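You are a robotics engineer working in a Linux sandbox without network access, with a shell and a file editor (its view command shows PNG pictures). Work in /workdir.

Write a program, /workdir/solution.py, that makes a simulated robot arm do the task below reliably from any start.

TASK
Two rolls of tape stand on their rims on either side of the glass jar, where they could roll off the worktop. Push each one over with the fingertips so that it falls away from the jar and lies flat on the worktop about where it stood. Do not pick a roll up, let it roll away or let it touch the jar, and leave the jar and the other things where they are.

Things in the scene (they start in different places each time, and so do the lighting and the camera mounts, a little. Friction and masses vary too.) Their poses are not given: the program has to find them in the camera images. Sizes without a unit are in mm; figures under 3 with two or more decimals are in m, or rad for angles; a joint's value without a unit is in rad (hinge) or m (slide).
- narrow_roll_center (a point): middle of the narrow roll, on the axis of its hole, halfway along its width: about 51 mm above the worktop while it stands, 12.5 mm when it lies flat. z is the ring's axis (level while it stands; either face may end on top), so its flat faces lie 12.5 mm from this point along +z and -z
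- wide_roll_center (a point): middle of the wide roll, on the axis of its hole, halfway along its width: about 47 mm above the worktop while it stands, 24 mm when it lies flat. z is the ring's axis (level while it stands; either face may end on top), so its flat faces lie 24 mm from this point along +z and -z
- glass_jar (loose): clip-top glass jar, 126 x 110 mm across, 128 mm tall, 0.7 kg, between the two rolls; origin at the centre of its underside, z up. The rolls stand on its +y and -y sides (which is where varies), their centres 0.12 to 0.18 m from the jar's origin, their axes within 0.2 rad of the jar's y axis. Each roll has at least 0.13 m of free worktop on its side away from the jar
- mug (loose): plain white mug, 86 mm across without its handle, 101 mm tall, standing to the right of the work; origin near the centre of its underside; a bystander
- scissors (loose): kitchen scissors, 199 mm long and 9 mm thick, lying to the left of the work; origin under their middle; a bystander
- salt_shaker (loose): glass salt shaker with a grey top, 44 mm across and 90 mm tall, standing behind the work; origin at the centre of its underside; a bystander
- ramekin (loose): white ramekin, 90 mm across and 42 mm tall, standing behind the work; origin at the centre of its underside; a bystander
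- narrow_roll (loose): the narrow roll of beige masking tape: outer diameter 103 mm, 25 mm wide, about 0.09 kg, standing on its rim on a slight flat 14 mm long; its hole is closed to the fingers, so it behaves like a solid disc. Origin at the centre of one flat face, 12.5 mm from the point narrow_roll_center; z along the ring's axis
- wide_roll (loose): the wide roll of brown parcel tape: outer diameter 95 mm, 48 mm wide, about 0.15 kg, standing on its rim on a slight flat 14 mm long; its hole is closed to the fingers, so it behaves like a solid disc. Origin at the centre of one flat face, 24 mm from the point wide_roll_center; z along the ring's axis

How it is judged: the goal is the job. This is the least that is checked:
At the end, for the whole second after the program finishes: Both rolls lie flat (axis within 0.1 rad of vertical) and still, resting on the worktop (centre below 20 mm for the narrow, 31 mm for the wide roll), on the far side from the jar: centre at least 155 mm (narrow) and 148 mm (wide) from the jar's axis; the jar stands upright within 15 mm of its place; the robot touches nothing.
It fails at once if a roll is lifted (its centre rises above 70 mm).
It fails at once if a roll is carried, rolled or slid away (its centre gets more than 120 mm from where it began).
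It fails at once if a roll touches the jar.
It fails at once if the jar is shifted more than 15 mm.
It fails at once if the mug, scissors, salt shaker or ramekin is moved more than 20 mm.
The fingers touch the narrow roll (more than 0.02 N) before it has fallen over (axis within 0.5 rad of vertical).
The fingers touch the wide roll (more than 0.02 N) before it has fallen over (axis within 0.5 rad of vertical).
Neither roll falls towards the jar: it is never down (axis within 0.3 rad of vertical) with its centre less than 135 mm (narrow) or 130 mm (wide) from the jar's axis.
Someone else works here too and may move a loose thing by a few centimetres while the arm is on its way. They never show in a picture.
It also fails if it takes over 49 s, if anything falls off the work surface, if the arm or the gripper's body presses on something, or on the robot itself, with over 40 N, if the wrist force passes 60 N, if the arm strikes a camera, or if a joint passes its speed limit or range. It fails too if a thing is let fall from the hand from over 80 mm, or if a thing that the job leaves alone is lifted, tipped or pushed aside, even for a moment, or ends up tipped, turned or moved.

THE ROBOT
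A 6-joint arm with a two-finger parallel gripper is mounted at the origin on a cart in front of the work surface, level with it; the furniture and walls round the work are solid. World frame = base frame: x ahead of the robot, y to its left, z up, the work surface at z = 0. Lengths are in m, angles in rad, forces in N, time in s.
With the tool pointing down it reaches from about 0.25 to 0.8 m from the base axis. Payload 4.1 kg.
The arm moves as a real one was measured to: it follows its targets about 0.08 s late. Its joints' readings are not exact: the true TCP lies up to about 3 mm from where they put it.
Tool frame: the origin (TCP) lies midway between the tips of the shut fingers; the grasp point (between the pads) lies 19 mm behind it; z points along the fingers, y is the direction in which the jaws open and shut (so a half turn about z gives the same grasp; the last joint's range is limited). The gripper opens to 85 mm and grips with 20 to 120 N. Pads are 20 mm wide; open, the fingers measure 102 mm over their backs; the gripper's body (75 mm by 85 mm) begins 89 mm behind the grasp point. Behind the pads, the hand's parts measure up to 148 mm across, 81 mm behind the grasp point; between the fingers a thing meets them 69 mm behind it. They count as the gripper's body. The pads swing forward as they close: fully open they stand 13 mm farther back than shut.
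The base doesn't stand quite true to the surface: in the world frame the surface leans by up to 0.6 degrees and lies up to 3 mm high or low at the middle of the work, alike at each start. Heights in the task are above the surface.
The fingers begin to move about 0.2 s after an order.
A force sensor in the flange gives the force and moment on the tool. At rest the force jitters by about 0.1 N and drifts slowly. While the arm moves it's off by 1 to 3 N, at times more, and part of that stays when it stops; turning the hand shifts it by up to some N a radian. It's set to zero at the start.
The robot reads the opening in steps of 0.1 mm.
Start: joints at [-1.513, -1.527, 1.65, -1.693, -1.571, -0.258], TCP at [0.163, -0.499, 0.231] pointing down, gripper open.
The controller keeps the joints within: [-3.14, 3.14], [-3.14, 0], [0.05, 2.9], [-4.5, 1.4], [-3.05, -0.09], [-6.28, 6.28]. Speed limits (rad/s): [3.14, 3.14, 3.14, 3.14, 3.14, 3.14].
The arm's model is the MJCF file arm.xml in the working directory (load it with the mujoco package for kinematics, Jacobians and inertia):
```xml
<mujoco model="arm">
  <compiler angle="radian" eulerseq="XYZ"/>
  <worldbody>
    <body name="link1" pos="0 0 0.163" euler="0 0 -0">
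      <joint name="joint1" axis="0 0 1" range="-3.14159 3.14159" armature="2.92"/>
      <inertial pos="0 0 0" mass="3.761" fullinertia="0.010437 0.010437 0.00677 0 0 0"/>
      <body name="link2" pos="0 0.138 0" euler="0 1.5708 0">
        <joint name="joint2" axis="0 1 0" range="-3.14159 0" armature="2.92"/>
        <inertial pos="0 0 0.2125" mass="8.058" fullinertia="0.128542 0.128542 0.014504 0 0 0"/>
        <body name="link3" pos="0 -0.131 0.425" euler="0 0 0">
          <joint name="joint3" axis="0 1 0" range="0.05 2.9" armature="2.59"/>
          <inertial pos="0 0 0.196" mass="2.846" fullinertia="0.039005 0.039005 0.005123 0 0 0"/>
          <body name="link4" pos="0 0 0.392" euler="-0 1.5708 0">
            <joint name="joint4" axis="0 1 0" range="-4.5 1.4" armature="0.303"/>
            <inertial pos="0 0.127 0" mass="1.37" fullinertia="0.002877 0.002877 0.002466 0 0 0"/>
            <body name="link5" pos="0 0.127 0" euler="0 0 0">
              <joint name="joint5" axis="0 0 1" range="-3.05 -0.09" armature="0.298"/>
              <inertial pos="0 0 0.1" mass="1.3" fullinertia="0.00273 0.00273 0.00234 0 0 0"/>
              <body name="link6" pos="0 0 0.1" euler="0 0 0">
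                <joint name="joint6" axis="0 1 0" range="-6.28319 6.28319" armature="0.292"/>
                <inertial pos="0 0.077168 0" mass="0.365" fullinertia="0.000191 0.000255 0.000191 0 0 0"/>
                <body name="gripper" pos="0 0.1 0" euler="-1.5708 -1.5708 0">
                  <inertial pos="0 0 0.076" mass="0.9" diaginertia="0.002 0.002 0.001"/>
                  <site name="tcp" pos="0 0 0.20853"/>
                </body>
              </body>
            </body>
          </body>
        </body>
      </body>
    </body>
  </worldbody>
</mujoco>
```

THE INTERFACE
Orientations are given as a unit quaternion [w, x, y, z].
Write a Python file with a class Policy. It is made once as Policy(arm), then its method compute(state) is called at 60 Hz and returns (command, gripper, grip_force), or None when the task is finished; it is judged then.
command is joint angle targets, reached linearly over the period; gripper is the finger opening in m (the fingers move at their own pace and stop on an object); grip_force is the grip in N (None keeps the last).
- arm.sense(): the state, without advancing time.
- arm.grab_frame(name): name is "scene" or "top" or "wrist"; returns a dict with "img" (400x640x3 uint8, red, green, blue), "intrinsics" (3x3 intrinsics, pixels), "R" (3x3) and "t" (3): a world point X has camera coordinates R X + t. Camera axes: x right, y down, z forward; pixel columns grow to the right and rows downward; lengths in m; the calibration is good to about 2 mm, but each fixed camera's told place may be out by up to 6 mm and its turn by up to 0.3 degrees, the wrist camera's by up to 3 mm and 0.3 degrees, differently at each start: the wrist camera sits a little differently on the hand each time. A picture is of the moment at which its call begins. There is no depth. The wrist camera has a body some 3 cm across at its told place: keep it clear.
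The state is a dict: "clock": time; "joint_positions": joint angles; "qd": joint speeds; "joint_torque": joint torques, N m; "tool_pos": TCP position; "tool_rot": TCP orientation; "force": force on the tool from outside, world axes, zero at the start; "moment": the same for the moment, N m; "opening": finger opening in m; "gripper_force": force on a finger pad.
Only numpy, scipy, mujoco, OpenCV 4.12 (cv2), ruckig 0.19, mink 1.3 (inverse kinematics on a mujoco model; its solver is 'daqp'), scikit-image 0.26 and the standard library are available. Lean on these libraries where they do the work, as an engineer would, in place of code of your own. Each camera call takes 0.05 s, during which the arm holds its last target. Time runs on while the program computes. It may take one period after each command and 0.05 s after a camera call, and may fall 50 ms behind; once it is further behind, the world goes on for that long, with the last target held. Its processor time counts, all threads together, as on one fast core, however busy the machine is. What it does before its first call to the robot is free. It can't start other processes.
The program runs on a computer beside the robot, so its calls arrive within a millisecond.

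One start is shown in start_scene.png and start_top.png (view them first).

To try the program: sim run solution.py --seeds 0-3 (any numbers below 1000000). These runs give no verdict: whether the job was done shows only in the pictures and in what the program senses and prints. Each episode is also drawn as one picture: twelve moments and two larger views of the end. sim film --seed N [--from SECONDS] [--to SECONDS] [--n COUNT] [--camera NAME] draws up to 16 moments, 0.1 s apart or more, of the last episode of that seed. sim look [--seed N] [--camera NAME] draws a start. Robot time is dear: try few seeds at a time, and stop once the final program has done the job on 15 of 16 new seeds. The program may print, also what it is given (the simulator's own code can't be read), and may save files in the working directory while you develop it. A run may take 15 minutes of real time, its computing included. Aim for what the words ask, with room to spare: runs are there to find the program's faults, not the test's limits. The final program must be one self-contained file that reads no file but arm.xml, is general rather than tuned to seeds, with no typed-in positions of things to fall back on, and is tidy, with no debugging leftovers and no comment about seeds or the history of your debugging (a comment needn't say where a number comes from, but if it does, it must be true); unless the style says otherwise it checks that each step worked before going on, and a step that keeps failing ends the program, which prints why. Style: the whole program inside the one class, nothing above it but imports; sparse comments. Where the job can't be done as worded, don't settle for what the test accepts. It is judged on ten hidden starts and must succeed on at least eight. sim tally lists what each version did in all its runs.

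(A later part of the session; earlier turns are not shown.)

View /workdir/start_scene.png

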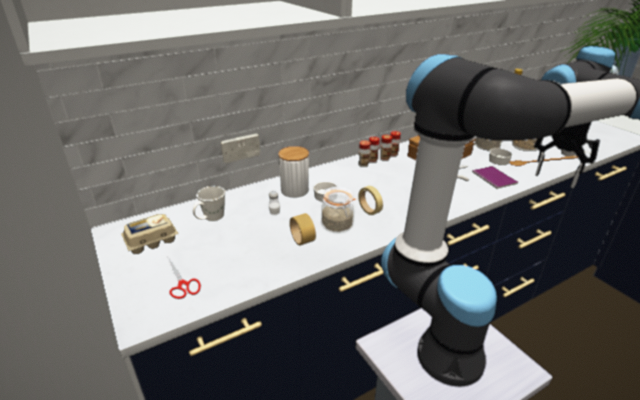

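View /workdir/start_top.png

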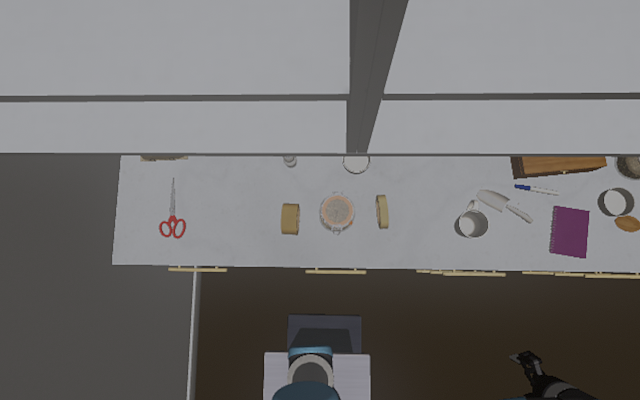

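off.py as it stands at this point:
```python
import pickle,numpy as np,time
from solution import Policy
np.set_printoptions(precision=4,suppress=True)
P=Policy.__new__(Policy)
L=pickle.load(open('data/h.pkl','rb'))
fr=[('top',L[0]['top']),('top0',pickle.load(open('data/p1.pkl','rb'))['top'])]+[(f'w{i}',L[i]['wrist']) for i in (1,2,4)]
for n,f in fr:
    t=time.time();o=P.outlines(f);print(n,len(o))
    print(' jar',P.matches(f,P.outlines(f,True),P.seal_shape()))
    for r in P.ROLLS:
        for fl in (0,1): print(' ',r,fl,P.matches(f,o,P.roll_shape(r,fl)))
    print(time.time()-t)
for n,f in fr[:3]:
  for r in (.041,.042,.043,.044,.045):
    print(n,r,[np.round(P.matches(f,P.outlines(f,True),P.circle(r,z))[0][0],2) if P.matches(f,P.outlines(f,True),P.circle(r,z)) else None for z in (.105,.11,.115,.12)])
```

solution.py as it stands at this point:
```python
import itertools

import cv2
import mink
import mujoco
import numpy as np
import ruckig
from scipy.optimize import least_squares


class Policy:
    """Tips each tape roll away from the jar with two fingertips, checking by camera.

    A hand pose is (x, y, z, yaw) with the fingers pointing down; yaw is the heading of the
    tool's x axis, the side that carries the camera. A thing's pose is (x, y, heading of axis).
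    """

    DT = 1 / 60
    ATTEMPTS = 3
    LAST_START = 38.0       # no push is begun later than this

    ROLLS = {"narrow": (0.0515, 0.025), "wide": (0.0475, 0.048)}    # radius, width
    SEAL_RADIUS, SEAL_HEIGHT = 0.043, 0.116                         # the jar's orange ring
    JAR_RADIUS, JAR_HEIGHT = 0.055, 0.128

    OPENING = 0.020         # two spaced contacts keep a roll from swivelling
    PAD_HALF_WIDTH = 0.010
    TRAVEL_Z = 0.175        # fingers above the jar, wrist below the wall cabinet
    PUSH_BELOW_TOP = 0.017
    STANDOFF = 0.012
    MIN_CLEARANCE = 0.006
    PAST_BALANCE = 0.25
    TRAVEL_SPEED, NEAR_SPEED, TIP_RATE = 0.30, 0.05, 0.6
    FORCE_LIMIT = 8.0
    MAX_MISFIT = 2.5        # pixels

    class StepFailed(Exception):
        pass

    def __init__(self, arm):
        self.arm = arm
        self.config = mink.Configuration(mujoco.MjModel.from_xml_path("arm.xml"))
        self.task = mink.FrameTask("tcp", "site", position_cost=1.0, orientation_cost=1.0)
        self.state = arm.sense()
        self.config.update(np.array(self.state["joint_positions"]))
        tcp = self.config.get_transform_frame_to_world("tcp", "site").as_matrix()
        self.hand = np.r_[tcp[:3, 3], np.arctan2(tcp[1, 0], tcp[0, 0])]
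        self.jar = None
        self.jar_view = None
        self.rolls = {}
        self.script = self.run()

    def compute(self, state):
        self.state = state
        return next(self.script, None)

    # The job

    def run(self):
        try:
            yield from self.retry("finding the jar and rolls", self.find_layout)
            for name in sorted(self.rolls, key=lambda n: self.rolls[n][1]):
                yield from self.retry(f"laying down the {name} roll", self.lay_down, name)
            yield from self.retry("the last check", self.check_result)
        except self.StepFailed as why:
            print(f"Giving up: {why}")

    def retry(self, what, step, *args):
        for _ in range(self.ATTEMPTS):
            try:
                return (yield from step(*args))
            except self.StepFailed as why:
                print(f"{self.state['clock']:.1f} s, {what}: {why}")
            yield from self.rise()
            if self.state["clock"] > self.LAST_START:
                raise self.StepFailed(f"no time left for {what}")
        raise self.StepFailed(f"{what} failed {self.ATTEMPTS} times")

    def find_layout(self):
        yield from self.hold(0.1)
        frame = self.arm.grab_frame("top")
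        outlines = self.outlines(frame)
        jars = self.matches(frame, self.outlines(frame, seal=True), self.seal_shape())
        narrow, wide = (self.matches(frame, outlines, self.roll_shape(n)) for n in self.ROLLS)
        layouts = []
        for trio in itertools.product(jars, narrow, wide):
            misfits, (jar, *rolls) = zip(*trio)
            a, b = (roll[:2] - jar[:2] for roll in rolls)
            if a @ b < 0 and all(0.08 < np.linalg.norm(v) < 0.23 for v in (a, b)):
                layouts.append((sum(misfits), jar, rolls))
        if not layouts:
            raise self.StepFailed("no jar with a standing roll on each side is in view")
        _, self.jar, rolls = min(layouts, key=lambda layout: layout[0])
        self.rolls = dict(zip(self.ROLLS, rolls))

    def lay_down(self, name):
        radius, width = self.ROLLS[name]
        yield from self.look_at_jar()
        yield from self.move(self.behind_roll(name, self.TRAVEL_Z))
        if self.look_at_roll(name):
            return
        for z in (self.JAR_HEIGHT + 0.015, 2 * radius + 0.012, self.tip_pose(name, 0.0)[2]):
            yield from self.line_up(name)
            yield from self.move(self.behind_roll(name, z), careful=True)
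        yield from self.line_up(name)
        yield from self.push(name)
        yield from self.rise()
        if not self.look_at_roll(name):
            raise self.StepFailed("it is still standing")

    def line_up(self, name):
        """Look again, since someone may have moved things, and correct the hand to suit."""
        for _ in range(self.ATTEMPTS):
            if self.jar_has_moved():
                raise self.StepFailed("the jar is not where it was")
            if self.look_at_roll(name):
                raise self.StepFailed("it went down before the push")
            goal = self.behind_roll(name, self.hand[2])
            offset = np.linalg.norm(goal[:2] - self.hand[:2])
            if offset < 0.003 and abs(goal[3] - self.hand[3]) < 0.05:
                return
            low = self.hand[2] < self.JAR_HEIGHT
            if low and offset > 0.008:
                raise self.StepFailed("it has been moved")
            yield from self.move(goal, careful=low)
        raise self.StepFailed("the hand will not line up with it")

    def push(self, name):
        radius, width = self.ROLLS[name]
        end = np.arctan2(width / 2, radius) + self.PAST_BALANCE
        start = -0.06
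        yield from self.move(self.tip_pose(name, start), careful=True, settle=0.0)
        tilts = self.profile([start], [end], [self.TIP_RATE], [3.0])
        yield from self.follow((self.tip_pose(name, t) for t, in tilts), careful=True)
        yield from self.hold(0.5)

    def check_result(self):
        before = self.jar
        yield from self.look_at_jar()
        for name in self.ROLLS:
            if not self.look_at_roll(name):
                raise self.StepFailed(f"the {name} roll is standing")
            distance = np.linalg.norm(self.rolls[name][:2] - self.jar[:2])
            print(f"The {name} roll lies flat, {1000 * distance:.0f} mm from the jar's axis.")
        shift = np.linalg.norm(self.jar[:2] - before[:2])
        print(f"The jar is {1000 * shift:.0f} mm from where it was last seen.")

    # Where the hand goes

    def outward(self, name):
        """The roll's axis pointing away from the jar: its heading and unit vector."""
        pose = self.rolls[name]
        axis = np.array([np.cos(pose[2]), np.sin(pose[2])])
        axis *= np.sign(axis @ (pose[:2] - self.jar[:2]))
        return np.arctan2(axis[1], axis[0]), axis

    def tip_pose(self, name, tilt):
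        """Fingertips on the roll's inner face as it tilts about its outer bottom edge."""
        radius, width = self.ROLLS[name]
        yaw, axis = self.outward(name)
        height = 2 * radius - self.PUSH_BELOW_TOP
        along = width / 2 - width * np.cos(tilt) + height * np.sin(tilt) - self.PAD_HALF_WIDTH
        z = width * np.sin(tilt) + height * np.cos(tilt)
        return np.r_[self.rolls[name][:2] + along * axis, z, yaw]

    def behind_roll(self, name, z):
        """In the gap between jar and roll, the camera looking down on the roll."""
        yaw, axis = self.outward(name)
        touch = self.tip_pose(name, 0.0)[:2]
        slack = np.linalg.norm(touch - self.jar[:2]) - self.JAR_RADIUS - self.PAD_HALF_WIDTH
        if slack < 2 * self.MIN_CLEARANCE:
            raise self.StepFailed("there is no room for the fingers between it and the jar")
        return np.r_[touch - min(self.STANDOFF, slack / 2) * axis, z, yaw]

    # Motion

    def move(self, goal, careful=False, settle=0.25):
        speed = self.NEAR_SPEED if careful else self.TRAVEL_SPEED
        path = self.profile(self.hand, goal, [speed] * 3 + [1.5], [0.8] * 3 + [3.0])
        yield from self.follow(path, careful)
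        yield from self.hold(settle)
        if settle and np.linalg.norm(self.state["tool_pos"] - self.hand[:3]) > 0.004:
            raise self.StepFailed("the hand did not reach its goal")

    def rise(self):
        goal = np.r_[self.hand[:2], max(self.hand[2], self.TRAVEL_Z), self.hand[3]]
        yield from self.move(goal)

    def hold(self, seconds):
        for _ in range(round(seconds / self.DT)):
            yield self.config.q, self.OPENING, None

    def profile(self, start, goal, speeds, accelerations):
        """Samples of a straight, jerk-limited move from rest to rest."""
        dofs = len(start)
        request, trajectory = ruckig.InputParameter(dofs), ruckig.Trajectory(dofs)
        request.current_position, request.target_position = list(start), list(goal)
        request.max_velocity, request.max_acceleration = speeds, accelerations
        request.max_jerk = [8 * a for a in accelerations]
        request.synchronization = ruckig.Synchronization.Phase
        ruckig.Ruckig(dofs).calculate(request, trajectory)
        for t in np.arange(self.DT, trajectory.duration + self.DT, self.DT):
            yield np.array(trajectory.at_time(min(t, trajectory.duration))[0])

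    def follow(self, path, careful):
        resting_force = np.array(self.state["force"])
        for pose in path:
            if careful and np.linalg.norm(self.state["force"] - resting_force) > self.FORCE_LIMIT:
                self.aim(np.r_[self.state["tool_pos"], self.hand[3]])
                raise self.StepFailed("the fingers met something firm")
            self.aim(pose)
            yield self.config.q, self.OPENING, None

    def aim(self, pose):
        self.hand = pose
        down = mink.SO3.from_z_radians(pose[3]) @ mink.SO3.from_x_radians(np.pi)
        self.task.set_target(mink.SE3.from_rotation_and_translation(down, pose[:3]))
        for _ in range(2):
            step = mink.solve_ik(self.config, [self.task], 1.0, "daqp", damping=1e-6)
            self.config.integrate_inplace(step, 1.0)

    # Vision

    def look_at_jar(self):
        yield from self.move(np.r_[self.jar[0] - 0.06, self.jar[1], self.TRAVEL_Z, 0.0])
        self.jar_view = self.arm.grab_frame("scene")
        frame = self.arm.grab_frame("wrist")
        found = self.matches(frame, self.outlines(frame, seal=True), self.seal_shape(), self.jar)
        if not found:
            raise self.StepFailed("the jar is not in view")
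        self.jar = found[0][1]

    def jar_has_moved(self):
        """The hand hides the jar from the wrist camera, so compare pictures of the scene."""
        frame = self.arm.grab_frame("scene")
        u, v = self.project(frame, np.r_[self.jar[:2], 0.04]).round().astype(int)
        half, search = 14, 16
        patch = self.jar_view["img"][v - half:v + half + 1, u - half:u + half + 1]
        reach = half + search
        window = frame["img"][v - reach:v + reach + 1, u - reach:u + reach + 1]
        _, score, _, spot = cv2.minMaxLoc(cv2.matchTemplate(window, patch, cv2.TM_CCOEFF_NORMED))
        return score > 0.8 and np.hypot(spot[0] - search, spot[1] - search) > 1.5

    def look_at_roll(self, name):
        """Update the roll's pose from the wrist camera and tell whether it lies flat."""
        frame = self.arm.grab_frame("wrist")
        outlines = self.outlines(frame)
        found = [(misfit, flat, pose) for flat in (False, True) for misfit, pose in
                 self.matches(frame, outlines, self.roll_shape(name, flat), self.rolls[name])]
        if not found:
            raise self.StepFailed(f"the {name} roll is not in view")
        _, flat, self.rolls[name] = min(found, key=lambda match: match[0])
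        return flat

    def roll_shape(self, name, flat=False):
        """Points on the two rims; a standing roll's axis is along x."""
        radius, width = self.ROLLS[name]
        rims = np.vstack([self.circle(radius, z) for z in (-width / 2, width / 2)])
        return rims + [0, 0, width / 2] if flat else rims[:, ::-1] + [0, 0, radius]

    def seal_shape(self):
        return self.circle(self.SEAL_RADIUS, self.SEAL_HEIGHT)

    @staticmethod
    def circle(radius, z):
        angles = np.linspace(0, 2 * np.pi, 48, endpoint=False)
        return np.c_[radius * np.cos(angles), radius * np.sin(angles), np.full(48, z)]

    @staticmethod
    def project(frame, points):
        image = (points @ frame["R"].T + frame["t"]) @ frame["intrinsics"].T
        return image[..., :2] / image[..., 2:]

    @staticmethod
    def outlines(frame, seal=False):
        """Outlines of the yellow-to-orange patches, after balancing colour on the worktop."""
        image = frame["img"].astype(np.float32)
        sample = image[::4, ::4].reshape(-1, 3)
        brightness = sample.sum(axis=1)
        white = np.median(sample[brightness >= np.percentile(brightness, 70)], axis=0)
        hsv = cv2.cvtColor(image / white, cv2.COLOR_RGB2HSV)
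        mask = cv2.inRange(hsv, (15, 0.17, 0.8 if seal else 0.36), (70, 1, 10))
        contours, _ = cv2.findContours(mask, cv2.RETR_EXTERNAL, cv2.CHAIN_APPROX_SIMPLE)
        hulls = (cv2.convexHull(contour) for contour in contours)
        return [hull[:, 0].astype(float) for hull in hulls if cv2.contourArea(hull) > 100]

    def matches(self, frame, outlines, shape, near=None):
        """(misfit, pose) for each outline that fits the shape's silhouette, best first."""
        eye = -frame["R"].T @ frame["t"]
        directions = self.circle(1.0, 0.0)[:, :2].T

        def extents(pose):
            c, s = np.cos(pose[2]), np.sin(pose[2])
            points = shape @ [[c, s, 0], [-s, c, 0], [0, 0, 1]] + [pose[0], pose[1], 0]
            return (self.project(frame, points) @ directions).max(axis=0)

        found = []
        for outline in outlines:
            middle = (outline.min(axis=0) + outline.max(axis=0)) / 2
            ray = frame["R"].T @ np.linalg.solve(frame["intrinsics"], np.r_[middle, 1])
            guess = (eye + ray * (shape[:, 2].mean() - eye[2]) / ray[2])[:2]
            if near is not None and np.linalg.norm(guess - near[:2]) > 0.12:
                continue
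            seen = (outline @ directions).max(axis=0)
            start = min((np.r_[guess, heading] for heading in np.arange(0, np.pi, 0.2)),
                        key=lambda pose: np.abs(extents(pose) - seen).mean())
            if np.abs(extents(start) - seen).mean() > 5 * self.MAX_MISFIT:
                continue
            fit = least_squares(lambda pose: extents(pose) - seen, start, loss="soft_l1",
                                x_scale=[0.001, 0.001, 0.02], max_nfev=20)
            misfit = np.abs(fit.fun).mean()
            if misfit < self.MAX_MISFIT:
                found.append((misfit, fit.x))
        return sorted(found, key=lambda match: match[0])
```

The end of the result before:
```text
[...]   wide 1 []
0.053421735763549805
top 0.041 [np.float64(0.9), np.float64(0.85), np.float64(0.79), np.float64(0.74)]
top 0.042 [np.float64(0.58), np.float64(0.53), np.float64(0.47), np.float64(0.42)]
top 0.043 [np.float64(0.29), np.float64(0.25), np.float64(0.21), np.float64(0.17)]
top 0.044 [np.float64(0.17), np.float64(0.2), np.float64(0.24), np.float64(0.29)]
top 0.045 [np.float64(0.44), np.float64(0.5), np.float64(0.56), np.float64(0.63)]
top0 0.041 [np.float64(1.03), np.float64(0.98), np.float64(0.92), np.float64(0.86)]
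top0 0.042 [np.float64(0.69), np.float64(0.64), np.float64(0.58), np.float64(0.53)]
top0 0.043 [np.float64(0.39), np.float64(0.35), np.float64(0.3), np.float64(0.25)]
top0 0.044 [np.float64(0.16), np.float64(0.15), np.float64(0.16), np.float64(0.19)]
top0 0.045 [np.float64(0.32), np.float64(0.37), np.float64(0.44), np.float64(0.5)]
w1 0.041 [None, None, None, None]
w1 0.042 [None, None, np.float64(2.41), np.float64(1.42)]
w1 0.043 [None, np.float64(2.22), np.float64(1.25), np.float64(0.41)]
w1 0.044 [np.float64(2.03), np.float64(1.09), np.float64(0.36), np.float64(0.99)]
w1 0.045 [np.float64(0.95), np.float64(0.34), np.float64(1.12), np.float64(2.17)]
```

```bash
cd /workdir; cat > off2.py <<'E'
import pickle,numpy as np,cv2
from scipy.optimize import least_squares
from solution import Policy
np.set_printoptions(precision=4,suppress=True,linewidth=200)
P=Policy.__new__(Policy);P.MAX_MISFIT=3
L=pickle.load(open('data/h.pkl','rb'))
out=[]
for i,n in((1,'narrow'),(1,'wide'),(2,'narrow'),(4,'wide')):
    f=L[i]['wrist'];os_=P.outlines(f);sh=P.roll_shape(n);m,p=P.matches(f,os_,sh)[0]
    def pr(p,sh):
        c,s=np.cos(p[2]),np.sin(p[2]);return P.project(f,sh@[[c,s,0],[-s,c,0],[0,0,1]]+[p[0],p[1],0])
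    uv=pr(p,sh);c=uv.mean(0);o=min(os_,key=lambda o:np.linalg.norm(o.mean(0)-c));D=P.circle(1,0)[:,:2].T
    print(n,((uv@D).max(0)-(o@D).max(0))[::2].round(1))
    def res(x):
        P.ROLLS={n:(x[3],x[4])};return (pr(x,P.roll_shape(n))@D).max(0)-(o@D).max(0)
    r=least_squares(res,np.r_[p,Policy.ROLLS[n]]);P.ROLLS=Policy.ROLLS;print(r.x,abs(r.fun).mean())
    u0,v0=(c-70).astype(int);im=cv2.resize(f['img'][v0:v0+140,u0:u0+140,::-1],None,fx=5,fy=5,interpolation=cv2.INTER_NEAREST)
    for q in uv: cv2.circle(im,tuple(((q-[u0,v0]+.5)*5).astype(int)),2,(0,0,255),-1)
    cv2.polylines(im,[((o-[u0,v0]+.5)*5).astype(np.int32)],True,(255,0,0));out.append(im)
cv2.imwrite('m.png',np.vstack([np.hstack(out[:2]),np.hstack(out[2:])]))
E
python off2.py
```

View /workdir/m.png

```text
narrow [2.6 3.5 4.1 3.8 3.4 3.1 4.6 3.7 2.5 1.9 1.5 1.8 3.5 3.6 3.6 3.5 2.4 1.7 1.9 1.  0.7 0.8 0.2 1.2]
[ 0.5942 -0.0515  1.8219  0.0493  0.023 ] 0.18293003617505757
wide [1.6 1.6 1.5 2.5 3.  1.3 2.4 2.1 2.3 2.4 1.7 1.  1.3 0.6 0.9 1.2 1.5 0.3 1.5 2.  2.3 2.3 2.2 1.7]
[0.5016 0.2279 1.8754 0.046  0.0464] 0.17236067133336577
narrow [2.4 2.5 2.6 2.4 2.3 1.9 2.2 2.4 2.4 2.8 2.5 2.3 2.  2.2 2.3 2.3 1.8 1.2 1.4 2.7 3.1 3.1 3.1 2.8]
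[ 0.5954 -0.0521  1.8288  0.0498  0.0222] 0.10898781938444423
wide [1.9 2.4 2.3 2.2 2.  1.7 1.7 2.5 2.9 3.1 2.3 1.7 2.7 2.7 2.5 2.2 1.7 0.8 0.5 2.3 2.5 2.5 2.4 2.2]
[0.5006 0.2253 1.8745 0.0457 0.046 ] 0.140336290195102
```

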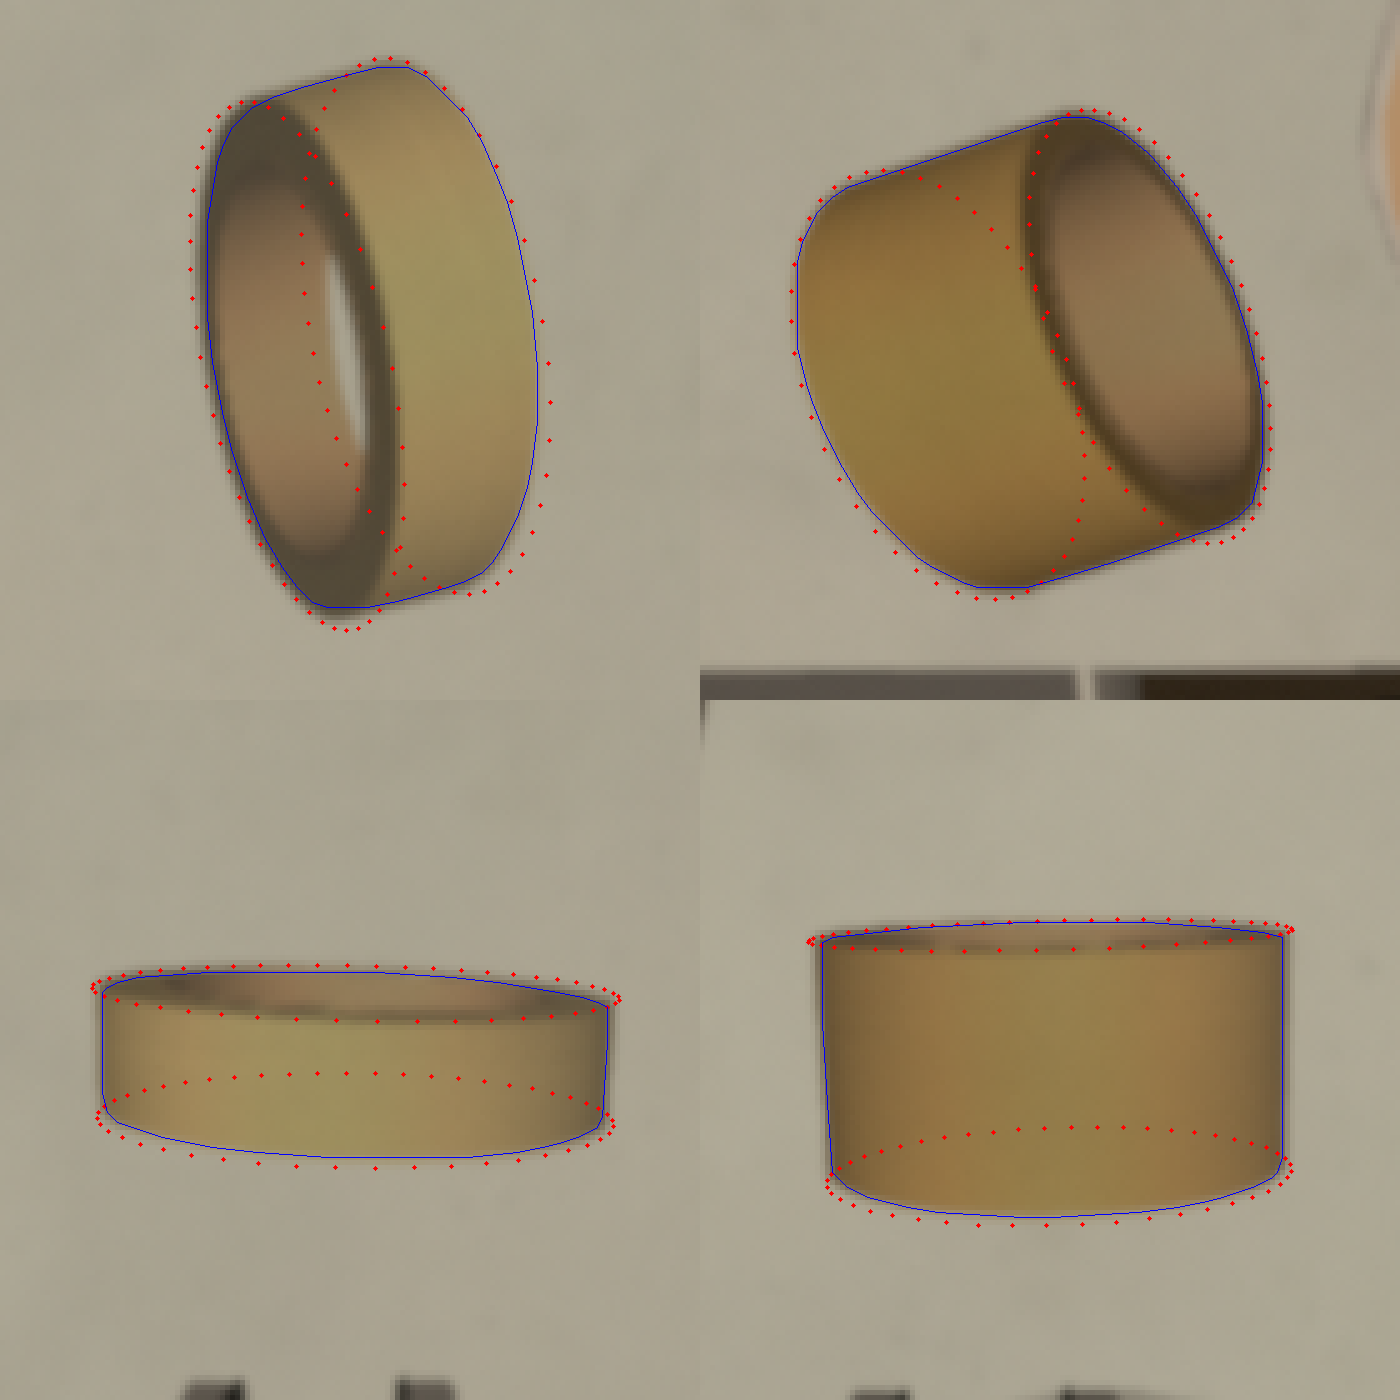

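```bash
cd /workdir; python - <<'E'
s=open('solution.py').read()
old=s[s.index("        def extents(pose):"):]
new='''        def errors(pose, seen):
            c, s = np.cos(pose[2]), np.sin(pose[2])
            points = shape @ [[c, s, 0], [-s, c, 0], [0, 0, 1]] + [pose[0], pose[1], 0]
            gaps = (self.project(frame, points) @ directions).max(axis=0) - seen
            return gaps - np.clip(gaps.mean(), -1, 3.5)     # blur shrinks an outline all round

        found = []
        for outline in outlines:
            middle = (outline.min(axis=0) + outline.max(axis=0)) / 2
            ray = frame["R"].T @ np.linalg.solve(frame["intrinsics"], np.r_[middle, 1])
            guess = (eye + ray * (shape[:, 2].mean() - eye[2]) / ray[2])[:2]
            if near is not None and np.linalg.norm(guess - near[:2]) > 0.12:
                continue
            seen = (outline @ directions).max(axis=0)
            start = min((np.r_[guess, heading] for heading in np.arange(0, np.pi, 0.2)),
                        key=lambda pose: np.abs(errors(pose, seen)).mean())
            fit = least_squares(errors, start, args=(seen,), loss="soft_l1",
                                x_scale=[0.001, 0.001, 0.02], max_nfev=20)
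            misfit = np.abs(fit.fun).mean()
            if misfit < self.MAX_MISFIT:
                found.append((misfit, fit.x))
        return sorted(found, key=lambda match: match[0])
'''
s=s.replace(old,new).replace("MAX_MISFIT = 2.5 ","MAX_MISFIT = 2.0 ").replace("0.043, 0.116 ","0.044, 0.115 ")
open('solution.py','w').write(s)
E
python off.py | head -36
cat > wrap_tail.py <<'E'

import pickle, os
_P = Policy
class Policy(_P):
    def __init__(s, arm):
        np.set_printoptions(precision=4, suppress=True, linewidth=200)
        s.frames=[]; s.fmax=0
        class A:
            def sense(_): return arm.sense()
            def grab_frame(_, n):
                f=arm.grab_frame(n); s.frames.append((n,s.state['clock'],f)); return f
        super().__init__(A())
    def matches(s, frame, o, shape, near=None):
        r=super().matches(frame,o,shape,near)
        if r: print(f"   {s.state['clock']:.1f} z={s.hand[2]:.3f} h={shape[:,2].mean():.3f}", [(round(float(m),2),p) for m,p in r])
        return r
    def push(s,name):
        f0=np.array(s.state['force']); p0=s.rolls[name].copy(); F=[]
        for c in super().push(name):
            F.append(s.state['force']-f0); yield c
        print('  pushed',name,'max F',np.linalg.norm(F,axis=1).max().round(2))
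    def run(s):
        yield from super().run()
        key='%.0f_%.0f'%tuple(1e4*s.frames[0][2]['t'][:2])
        pickle.dump(s.frames,open(f'data/r{key}.pkl','wb')); print(key)
E
cat solution.py wrap_tail.py > dev.py; sim run dev.py --seeds 0-1
```

```text
top 11
 jar [(np.float64(0.15585373039702227), array([0.5498, 0.0956, 3.9672])), (np.float64(1.3445076732910295), array([0.4983, 0.2246, 2.5532]))]
  narrow 0 [(np.float64(0.23784435581331856), array([ 0.5904, -0.0487,  1.821 ])), (np.float64(1.4483444570554733), array([0.4997, 0.2309, 1.8329]))]
  narrow 1 [(np.float64(0.24761207884919778), array([0.5612, 0.1061, 2.527 ])), (np.float64(1.8500461547118532), array([0.5023, 0.2383, 0.8639]))]
  wide 0 [(np.float64(0.2492028422472284), array([0.4999, 0.2313, 1.8629])), (np.float64(1.3246946974489926), array([ 0.5909, -0.0487,  1.801 ])), (np.float64(1.8737191101587), array([0.5568, 0.1025, 0.4671]))]
  wide 1 [(np.float64(0.3845933722672945), array([0.5594, 0.1045, 4.3605])), (np.float64(1.9360861094954256), array([0.5014, 0.2355, 5.4453]))]
0.29343366622924805
top0 11
 jar [(np.float64(0.16023371161480052), array([ 0.5626, -0.0491,  1.4904])), (np.float64(0.6436467046934252), array([0.6063, 0.0937, 0.4665]))]
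  narrow 0 [(np.float64(0.20734510944790463), array([ 0.5211, -0.1766,  1.354 ])), (np.float64(1.3682546589255384), array([0.6138, 0.0961, 1.0429]))]
  narrow 1 [(np.float64(0.19245546659701848), array([ 0.5748, -0.051 ,  2.2899])), (np.float64(1.9040530665420956), array([0.6199, 0.0996, 1.0015]))]
  wide 0 [(np.float64(0.222683978102401), array([0.6144, 0.0967, 1.0563])), (np.float64(1.2960919773894177), array([ 0.5215, -0.1772,  1.3492]))]
  wide 1 [(np.float64(0.2578160164667301), array([ 0.5728, -0.0507,  2.8135])), (np.float64(1.9929228292315422), array([0.6176, 0.0981, 1.0013]))]
0.29924440383911133
w1 5
 jar [(np.float64(0.34891040809325097), array([ 0.5523,  0.0919, -0.0619]))]
  narrow 0 [(np.float64(0.338415798515562), array([ 0.5937, -0.0503,  1.8253]))]
  narrow 1 []
  wide 0 [(np.float64(0.1831021776580712), array([0.502 , 0.2268, 1.8743]))]
  wide 1 []
0.15806841850280762
w2 9
 jar []
  narrow 0 [(np.float64(0.2487527535764619), array([ 0.5953, -0.0525,  1.8294]))]
  narrow 1 []
  wide 0 []
  wide 1 []
0.22434759140014648
w4 10
 jar []
  narrow 0 []
  narrow 1 []
  wide 0 [(np.float64(0.33614952907007245), array([0.5007, 0.2257, 1.8745]))]
  wide 1 []
0.24288105964660645
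top 0.041 [np.float64(0.16), np.float64(0.16), np.float64(0.16), np.float64(0.16)]
seed 0: ran (28.6 s, 0.1 s of it while the program computed)
  peaks (forces smoothed over 0.04 s; joint_speed as a share of its limit): {'wrist_N': 1.29, 'joint_speed': 0.44}
  printed:
       0.1 z=0.231 h=0.115 [(0.15, array([ 0.5626, -0.0489,  0.2526])), (0.75, array([0.6052, 0.0939, 0.7354]))]
       0.1 z=0.231 h=0.051 [(0.21, array([ 0.5211, -0.1766,  1.354 ])), (1.37, array([0.6138, 0.0961, 1.0429]))]
       0.1 z=0.231 h=0.047 [(0.22, array([0.6144, 0.0967, 1.0563])), (1.3, array([ 0.5215, -0.1772,  1.3492]))]
       2.5 z=0.175 h=0.115 [(0.36, array([ 0.5573, -0.0486,  1.2315]))]
       4.7 z=0.175 h=0.051 [(0.28, array([ 0.5168, -0.1734,  1.3559]))]
       4.7 z=0.175 h=0.051 [(0.29, array([ 0.5168, -0.1734,  1.3558]))]
       5.4 z=0.175 h=0.051 [(0.25, array([ 0.5168, -0.1733,  1.3579]))]
       6.6 z=0.143 h=0.051 [(0.21, array([ 0.5168, -0.1735,  1.3561]))]
       7.7 z=0.115 h=0.051 [(0.31, array([ 0.5167, -0.1738,  1.3554]))]
       8.8 z=0.086 h=0.051 [(0.27, array([ 0.5166, -0.1741,  1.3583]))]
      pushed narrow max F 1.67
       12.0 z=0.175 h=0.012 [(0.12, array([ 0.5022, -0.245 ,  0.2446]))]
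       14.1 z=0.175 h=0.115 [(0.36, array([ 0.5572, -0.0486,  0.4473]))]
       15.8 z=0.175 h=0.047 [(0.32, array([0.6098, 0.0976, 1.065 ]))]
       15.8 z=0.175 h=0.047 [(0.31, array([0.6098, 0.0975, 1.0677]))]
       16.5 z=0.175 h=0.047 [(0.31, array([0.6098, 0.0976, 1.0693]))]
       17.7 z=0.143 h=0.047 [(0.31, array([0.61  , 0.0975, 1.0641]))]
       18.9 z=0.107 h=0.047 [(0.26, array([0.6106, 0.0974, 1.0667]))]
       20.1 z=0.078 h=0.047 [(0.33, array([0.6108, 0.0972, 1.066 ]))]
      pushed wide max F 1.92
       23.6 z=0.175 h=0.024 [(0.13, array([0.6477, 0.1613, 2.4348]))]
       25.3 z=0.175 h=0.115 [(0.33, array([ 0.5573, -0.0487,  2.9344]))]
       25.3 z=0.175 h=0.012 [(0.25, array([ 0.5035, -0.2438,  2.2328]))]
    The narrow roll lies flat, 202 mm from the jar's axis.
    25.3 s, the last check: the wide roll is not in view
       26.1 z=0.175 h=0.115 [(0.32, array([ 0.5573, -0.0486,  0.0487]))]
       26.1 z=0.175 h=0.012 [(0.25, array([ 0.5035, -0.2438,  2.2407]))]
    The narrow roll lies flat, 202 mm from the jar's axis.
    26.1 s, the last check: the wide roll is not in view
       26.9 z=0.175 h=0.115 [(0.32, array([ 0.5573, -0.0486,  0.0487]))]
       26.9 z=0.175 h=0.012 [(0.24, array([ 0.5035, -0.2438,  2.2409]))]
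    The narrow roll lies flat, 202 mm from the jar's axis.
    26.9 s, the last check: the wide roll is not in view
    Giving up: the last check failed 3 times
    279_6427
seed 1: ran (27.82 s, 0.12 s of it while the program computed)
  peaks (forces smoothed over 0.04 s; joint_speed as a share of its limit): {'wrist_N': 1.18, 'joint_speed': 0.43}
  printed:
       0.1 z=0.231 h=0.115 [(0.16, array([0.5498, 0.0956, 3.9672])), (1.17, array([0.4994, 0.224 , 0.722 ]))]
       0.1 z=0.231 h=0.051 [(0.24, array([ 0.5904, -0.0487,  1.821 ])), (1.45, array([0.4997, 0.2309, 1.8329]))]
       0.1 z=0.231 h=0.047 [(0.25, array([0.4999, 0.2313, 1.8629])), (1.32, array([ 0.5909, -0.0487,  1.801 ])), (1.87, array([0.5568, 0.1025, 0.4671]))]
       3.0 z=0.175 h=0.115 [(0.34, array([ 0.5523,  0.0919, -0.0653]))]
       4.9 z=0.175 h=0.051 [(0.26, array([ 0.5955, -0.0525,  1.8258]))]
       4.9 z=0.175 h=0.051 [(0.27, array([ 0.5955, -0.0526,  1.8253]))]
       5.6 z=0.175 h=0.051 [(0.27, array([ 0.5955, -0.0526,  1.8279]))]
       6.8 z=0.143 h=0.051 [(0.23, array([ 0.5956, -0.0529,  1.8284]))]
       7.8 z=0.115 h=0.051 [(0.32, array([ 0.5958, -0.053 ,  1.8273]))]
       9.0 z=0.086 h=0.051 [(0.3, array([ 0.5959, -0.0534,  1.8268]))]
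      pushed narrow max F 1.8
       12.2 z=0.175 h=0.012 [(0.11, array([ 0.6152, -0.122 ,  0.3343]))]
       14.0 z=0.175 h=0.115 [(0.31, array([ 0.5523,  0.0919, -0.0627]))]
       16.2 z=0.175 h=0.047 [(0.27, array([0.5005, 0.2257, 1.8732]))]
       16.2 z=0.175 h=0.047 [(0.27, array([0.5005, 0.2257, 1.8733]))]
       17.0 z=0.175 h=0.047 [(0.37, array([0.5006, 0.2255, 1.8749]))]
       18.1 z=0.143 h=0.047 [(0.28, array([0.5009, 0.2256, 1.8758]))]
       19.4 z=0.107 h=0.047 [(0.34, array([0.5009, 0.2256, 1.876 ]))]
       20.5 z=0.078 h=0.047 [(0.38, array([0.5011, 0.2257, 1.8779]))]
      pushed wide max F 1.91
       24.1 z=0.175 h=0.024 [(0.12, array([0.4801, 0.2949, 0.2073]))]
       26.3 z=0.175 h=0.115 [(0.3, array([ 0.5523,  0.0918, -0.0627]))]
       26.3 z=0.175 h=0.012 [(0.45, array([ 0.6132, -0.119 ,  1.4408]))]
    The narrow roll lies flat, 219 mm from the jar's axis.
       26.3 z=0.175 h=0.024 [(0.25, array([ 0.4815,  0.2955, -0.1473]))]
    The wide roll lies flat, 216 mm from the jar's axis.
    The jar is 0 mm from where it was last seen.
    238_6102
seed 0 drawn, picture: /workdir/pics/film_5_0.png
seed 1 drawn, picture: /workdir/pics/film_5_1.png
2 run
```

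View /workdir/pics/film_5_0.png

```bash
cd /workdir; sim film --seed 0 --from 20 --to 23 --n 16; python -c "
import pickle,cv2,numpy as np
L=pickle.load(open('data/r279_6427.pkl','rb'))
W=[f['img'] for n,t,f in L if n=='wrist'];print([(n,round(t,1)) for n,t,f in L])
cv2.imwrite('m.png',np.vstack([np.hstack([W[6],W[7]]),np.hstack([W[14],W[15]]),np.hstack([W[16],[f['img'] for n,t,f in L if n=='scene' and t<21][-1]])])[...,::-1])"
```

View /workdir/m.png

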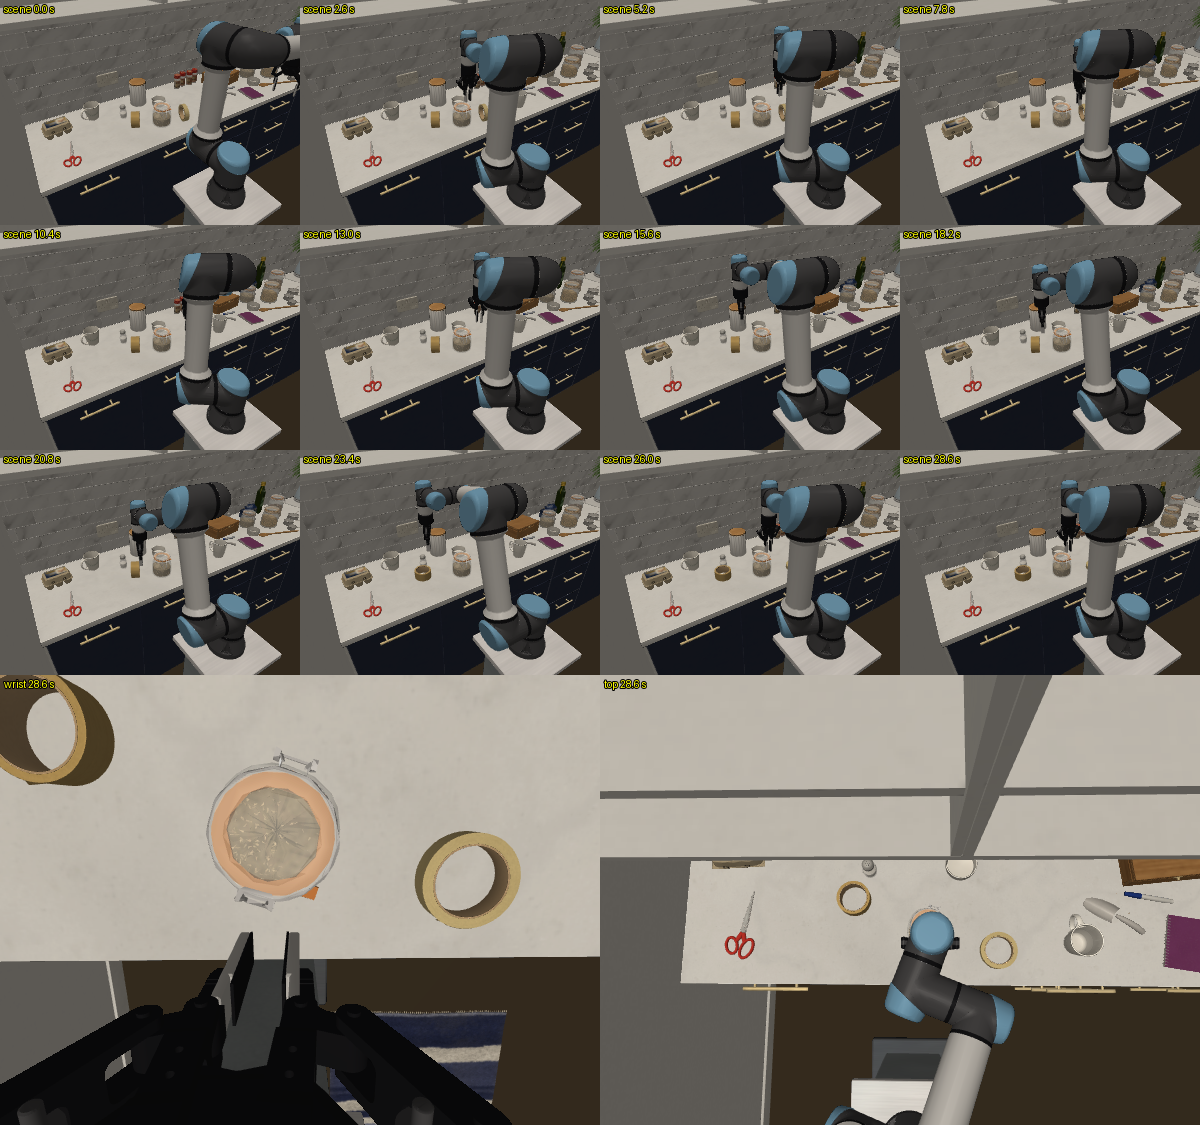

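```text
picture: /workdir/pics/part_0_0.png
[('top', 0.1), ('scene', 2.5), ('wrist', 2.5), ('wrist', 4.7), ('scene', 4.7), ('wrist', 4.7), ('scene', 5.4), ('wrist', 5.4), ('scene', 6.6), ('wrist', 6.6), ('scene', 7.7), ('wrist', 7.7), ('scene', 8.8), ('wrist', 8.8), ('wrist', 12.0), ('scene', 14.1), ('wrist', 14.1), ('wrist', 15.8), ('scene', 15.8), ('wrist', 15.8), ('scene', 16.5), ('wrist', 16.5), ('scene', 17.7), ('wrist', 17.7), ('scene', 18.9), ('wrist', 18.9), ('scene', 20.1), ('wrist', 20.1), ('wrist', 23.6), ('scene', 25.3), ('wrist', 25.3), ('wrist', 25.3), ('wrist', 25.3), ('scene', 26.1), ('wrist', 26.1), ('wrist', 26.1), ('wrist', 26.1), ('scene', 26.9), ('wrist', 26.9), ('wrist', 26.9), ('wrist', 26.9)]
```

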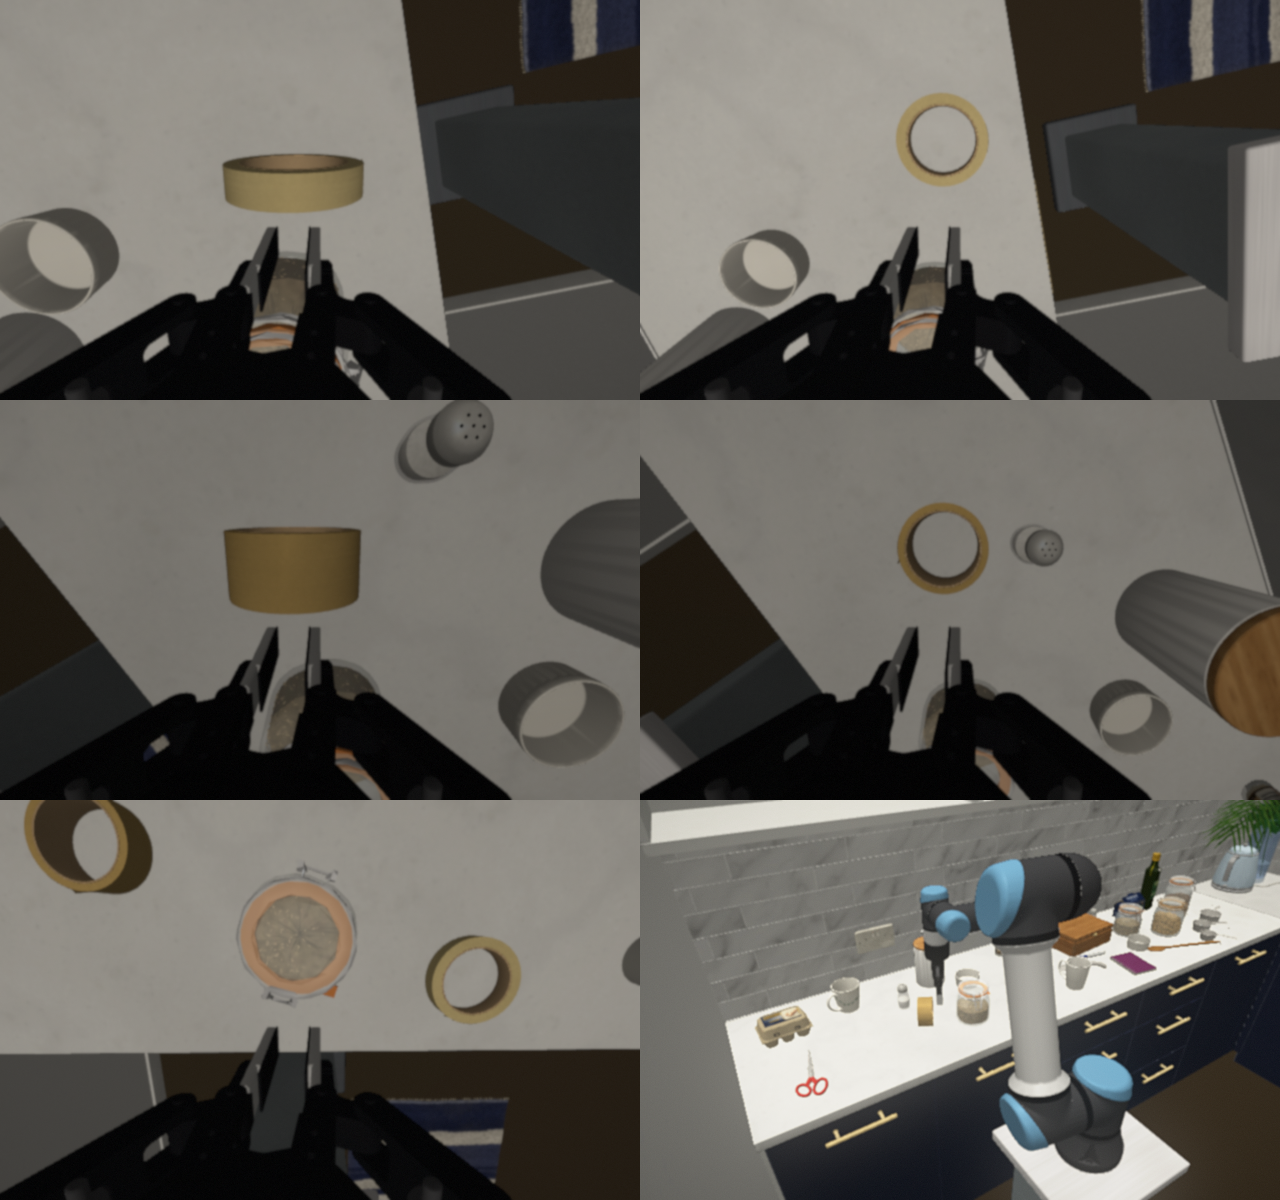

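View /workdir/pics/part_0_0.png

```bash
cd /workdir; cat > seg2.py <<'E'
import pickle,cv2,numpy as np,glob
out=[]
for fn in sorted(glob.glob('data/r*.pkl')):
  L=pickle.load(open(fn,'rb'));W=[f['img'] for n,t,f in L if n=='wrist']
  row=[]
  for im in (W[6],W[14],W[16]):
    f=im.astype(np.float32);g=f.sum(2);w=np.median(f[g>=np.percentile(g,70)],0);f/=w
    hsv=cv2.cvtColor(f,cv2.COLOR_RGB2HSV);m=cv2.inRange(hsv,(15,.17,.1),(70,1,10))>0
    row.append(cv2.applyColorMap((hsv[...,2]*m*400).clip(0,255).astype('u1'),cv2.COLORMAP_JET))
  out.append(np.hstack(row))
bar=cv2.applyColorMap(np.tile(np.linspace(0,255,1920).astype('u1'),(30,1)),cv2.COLORMAP_JET)
for v in (.1,.2,.3,.4,.5,.6): cv2.putText(bar,str(v),(int(v*400/255*1920),22),0,.7,(255,255,255),2)
cv2.imwrite('m.png',np.vstack(out+[bar]))
E
python seg2.py
```

View /workdir/m.png

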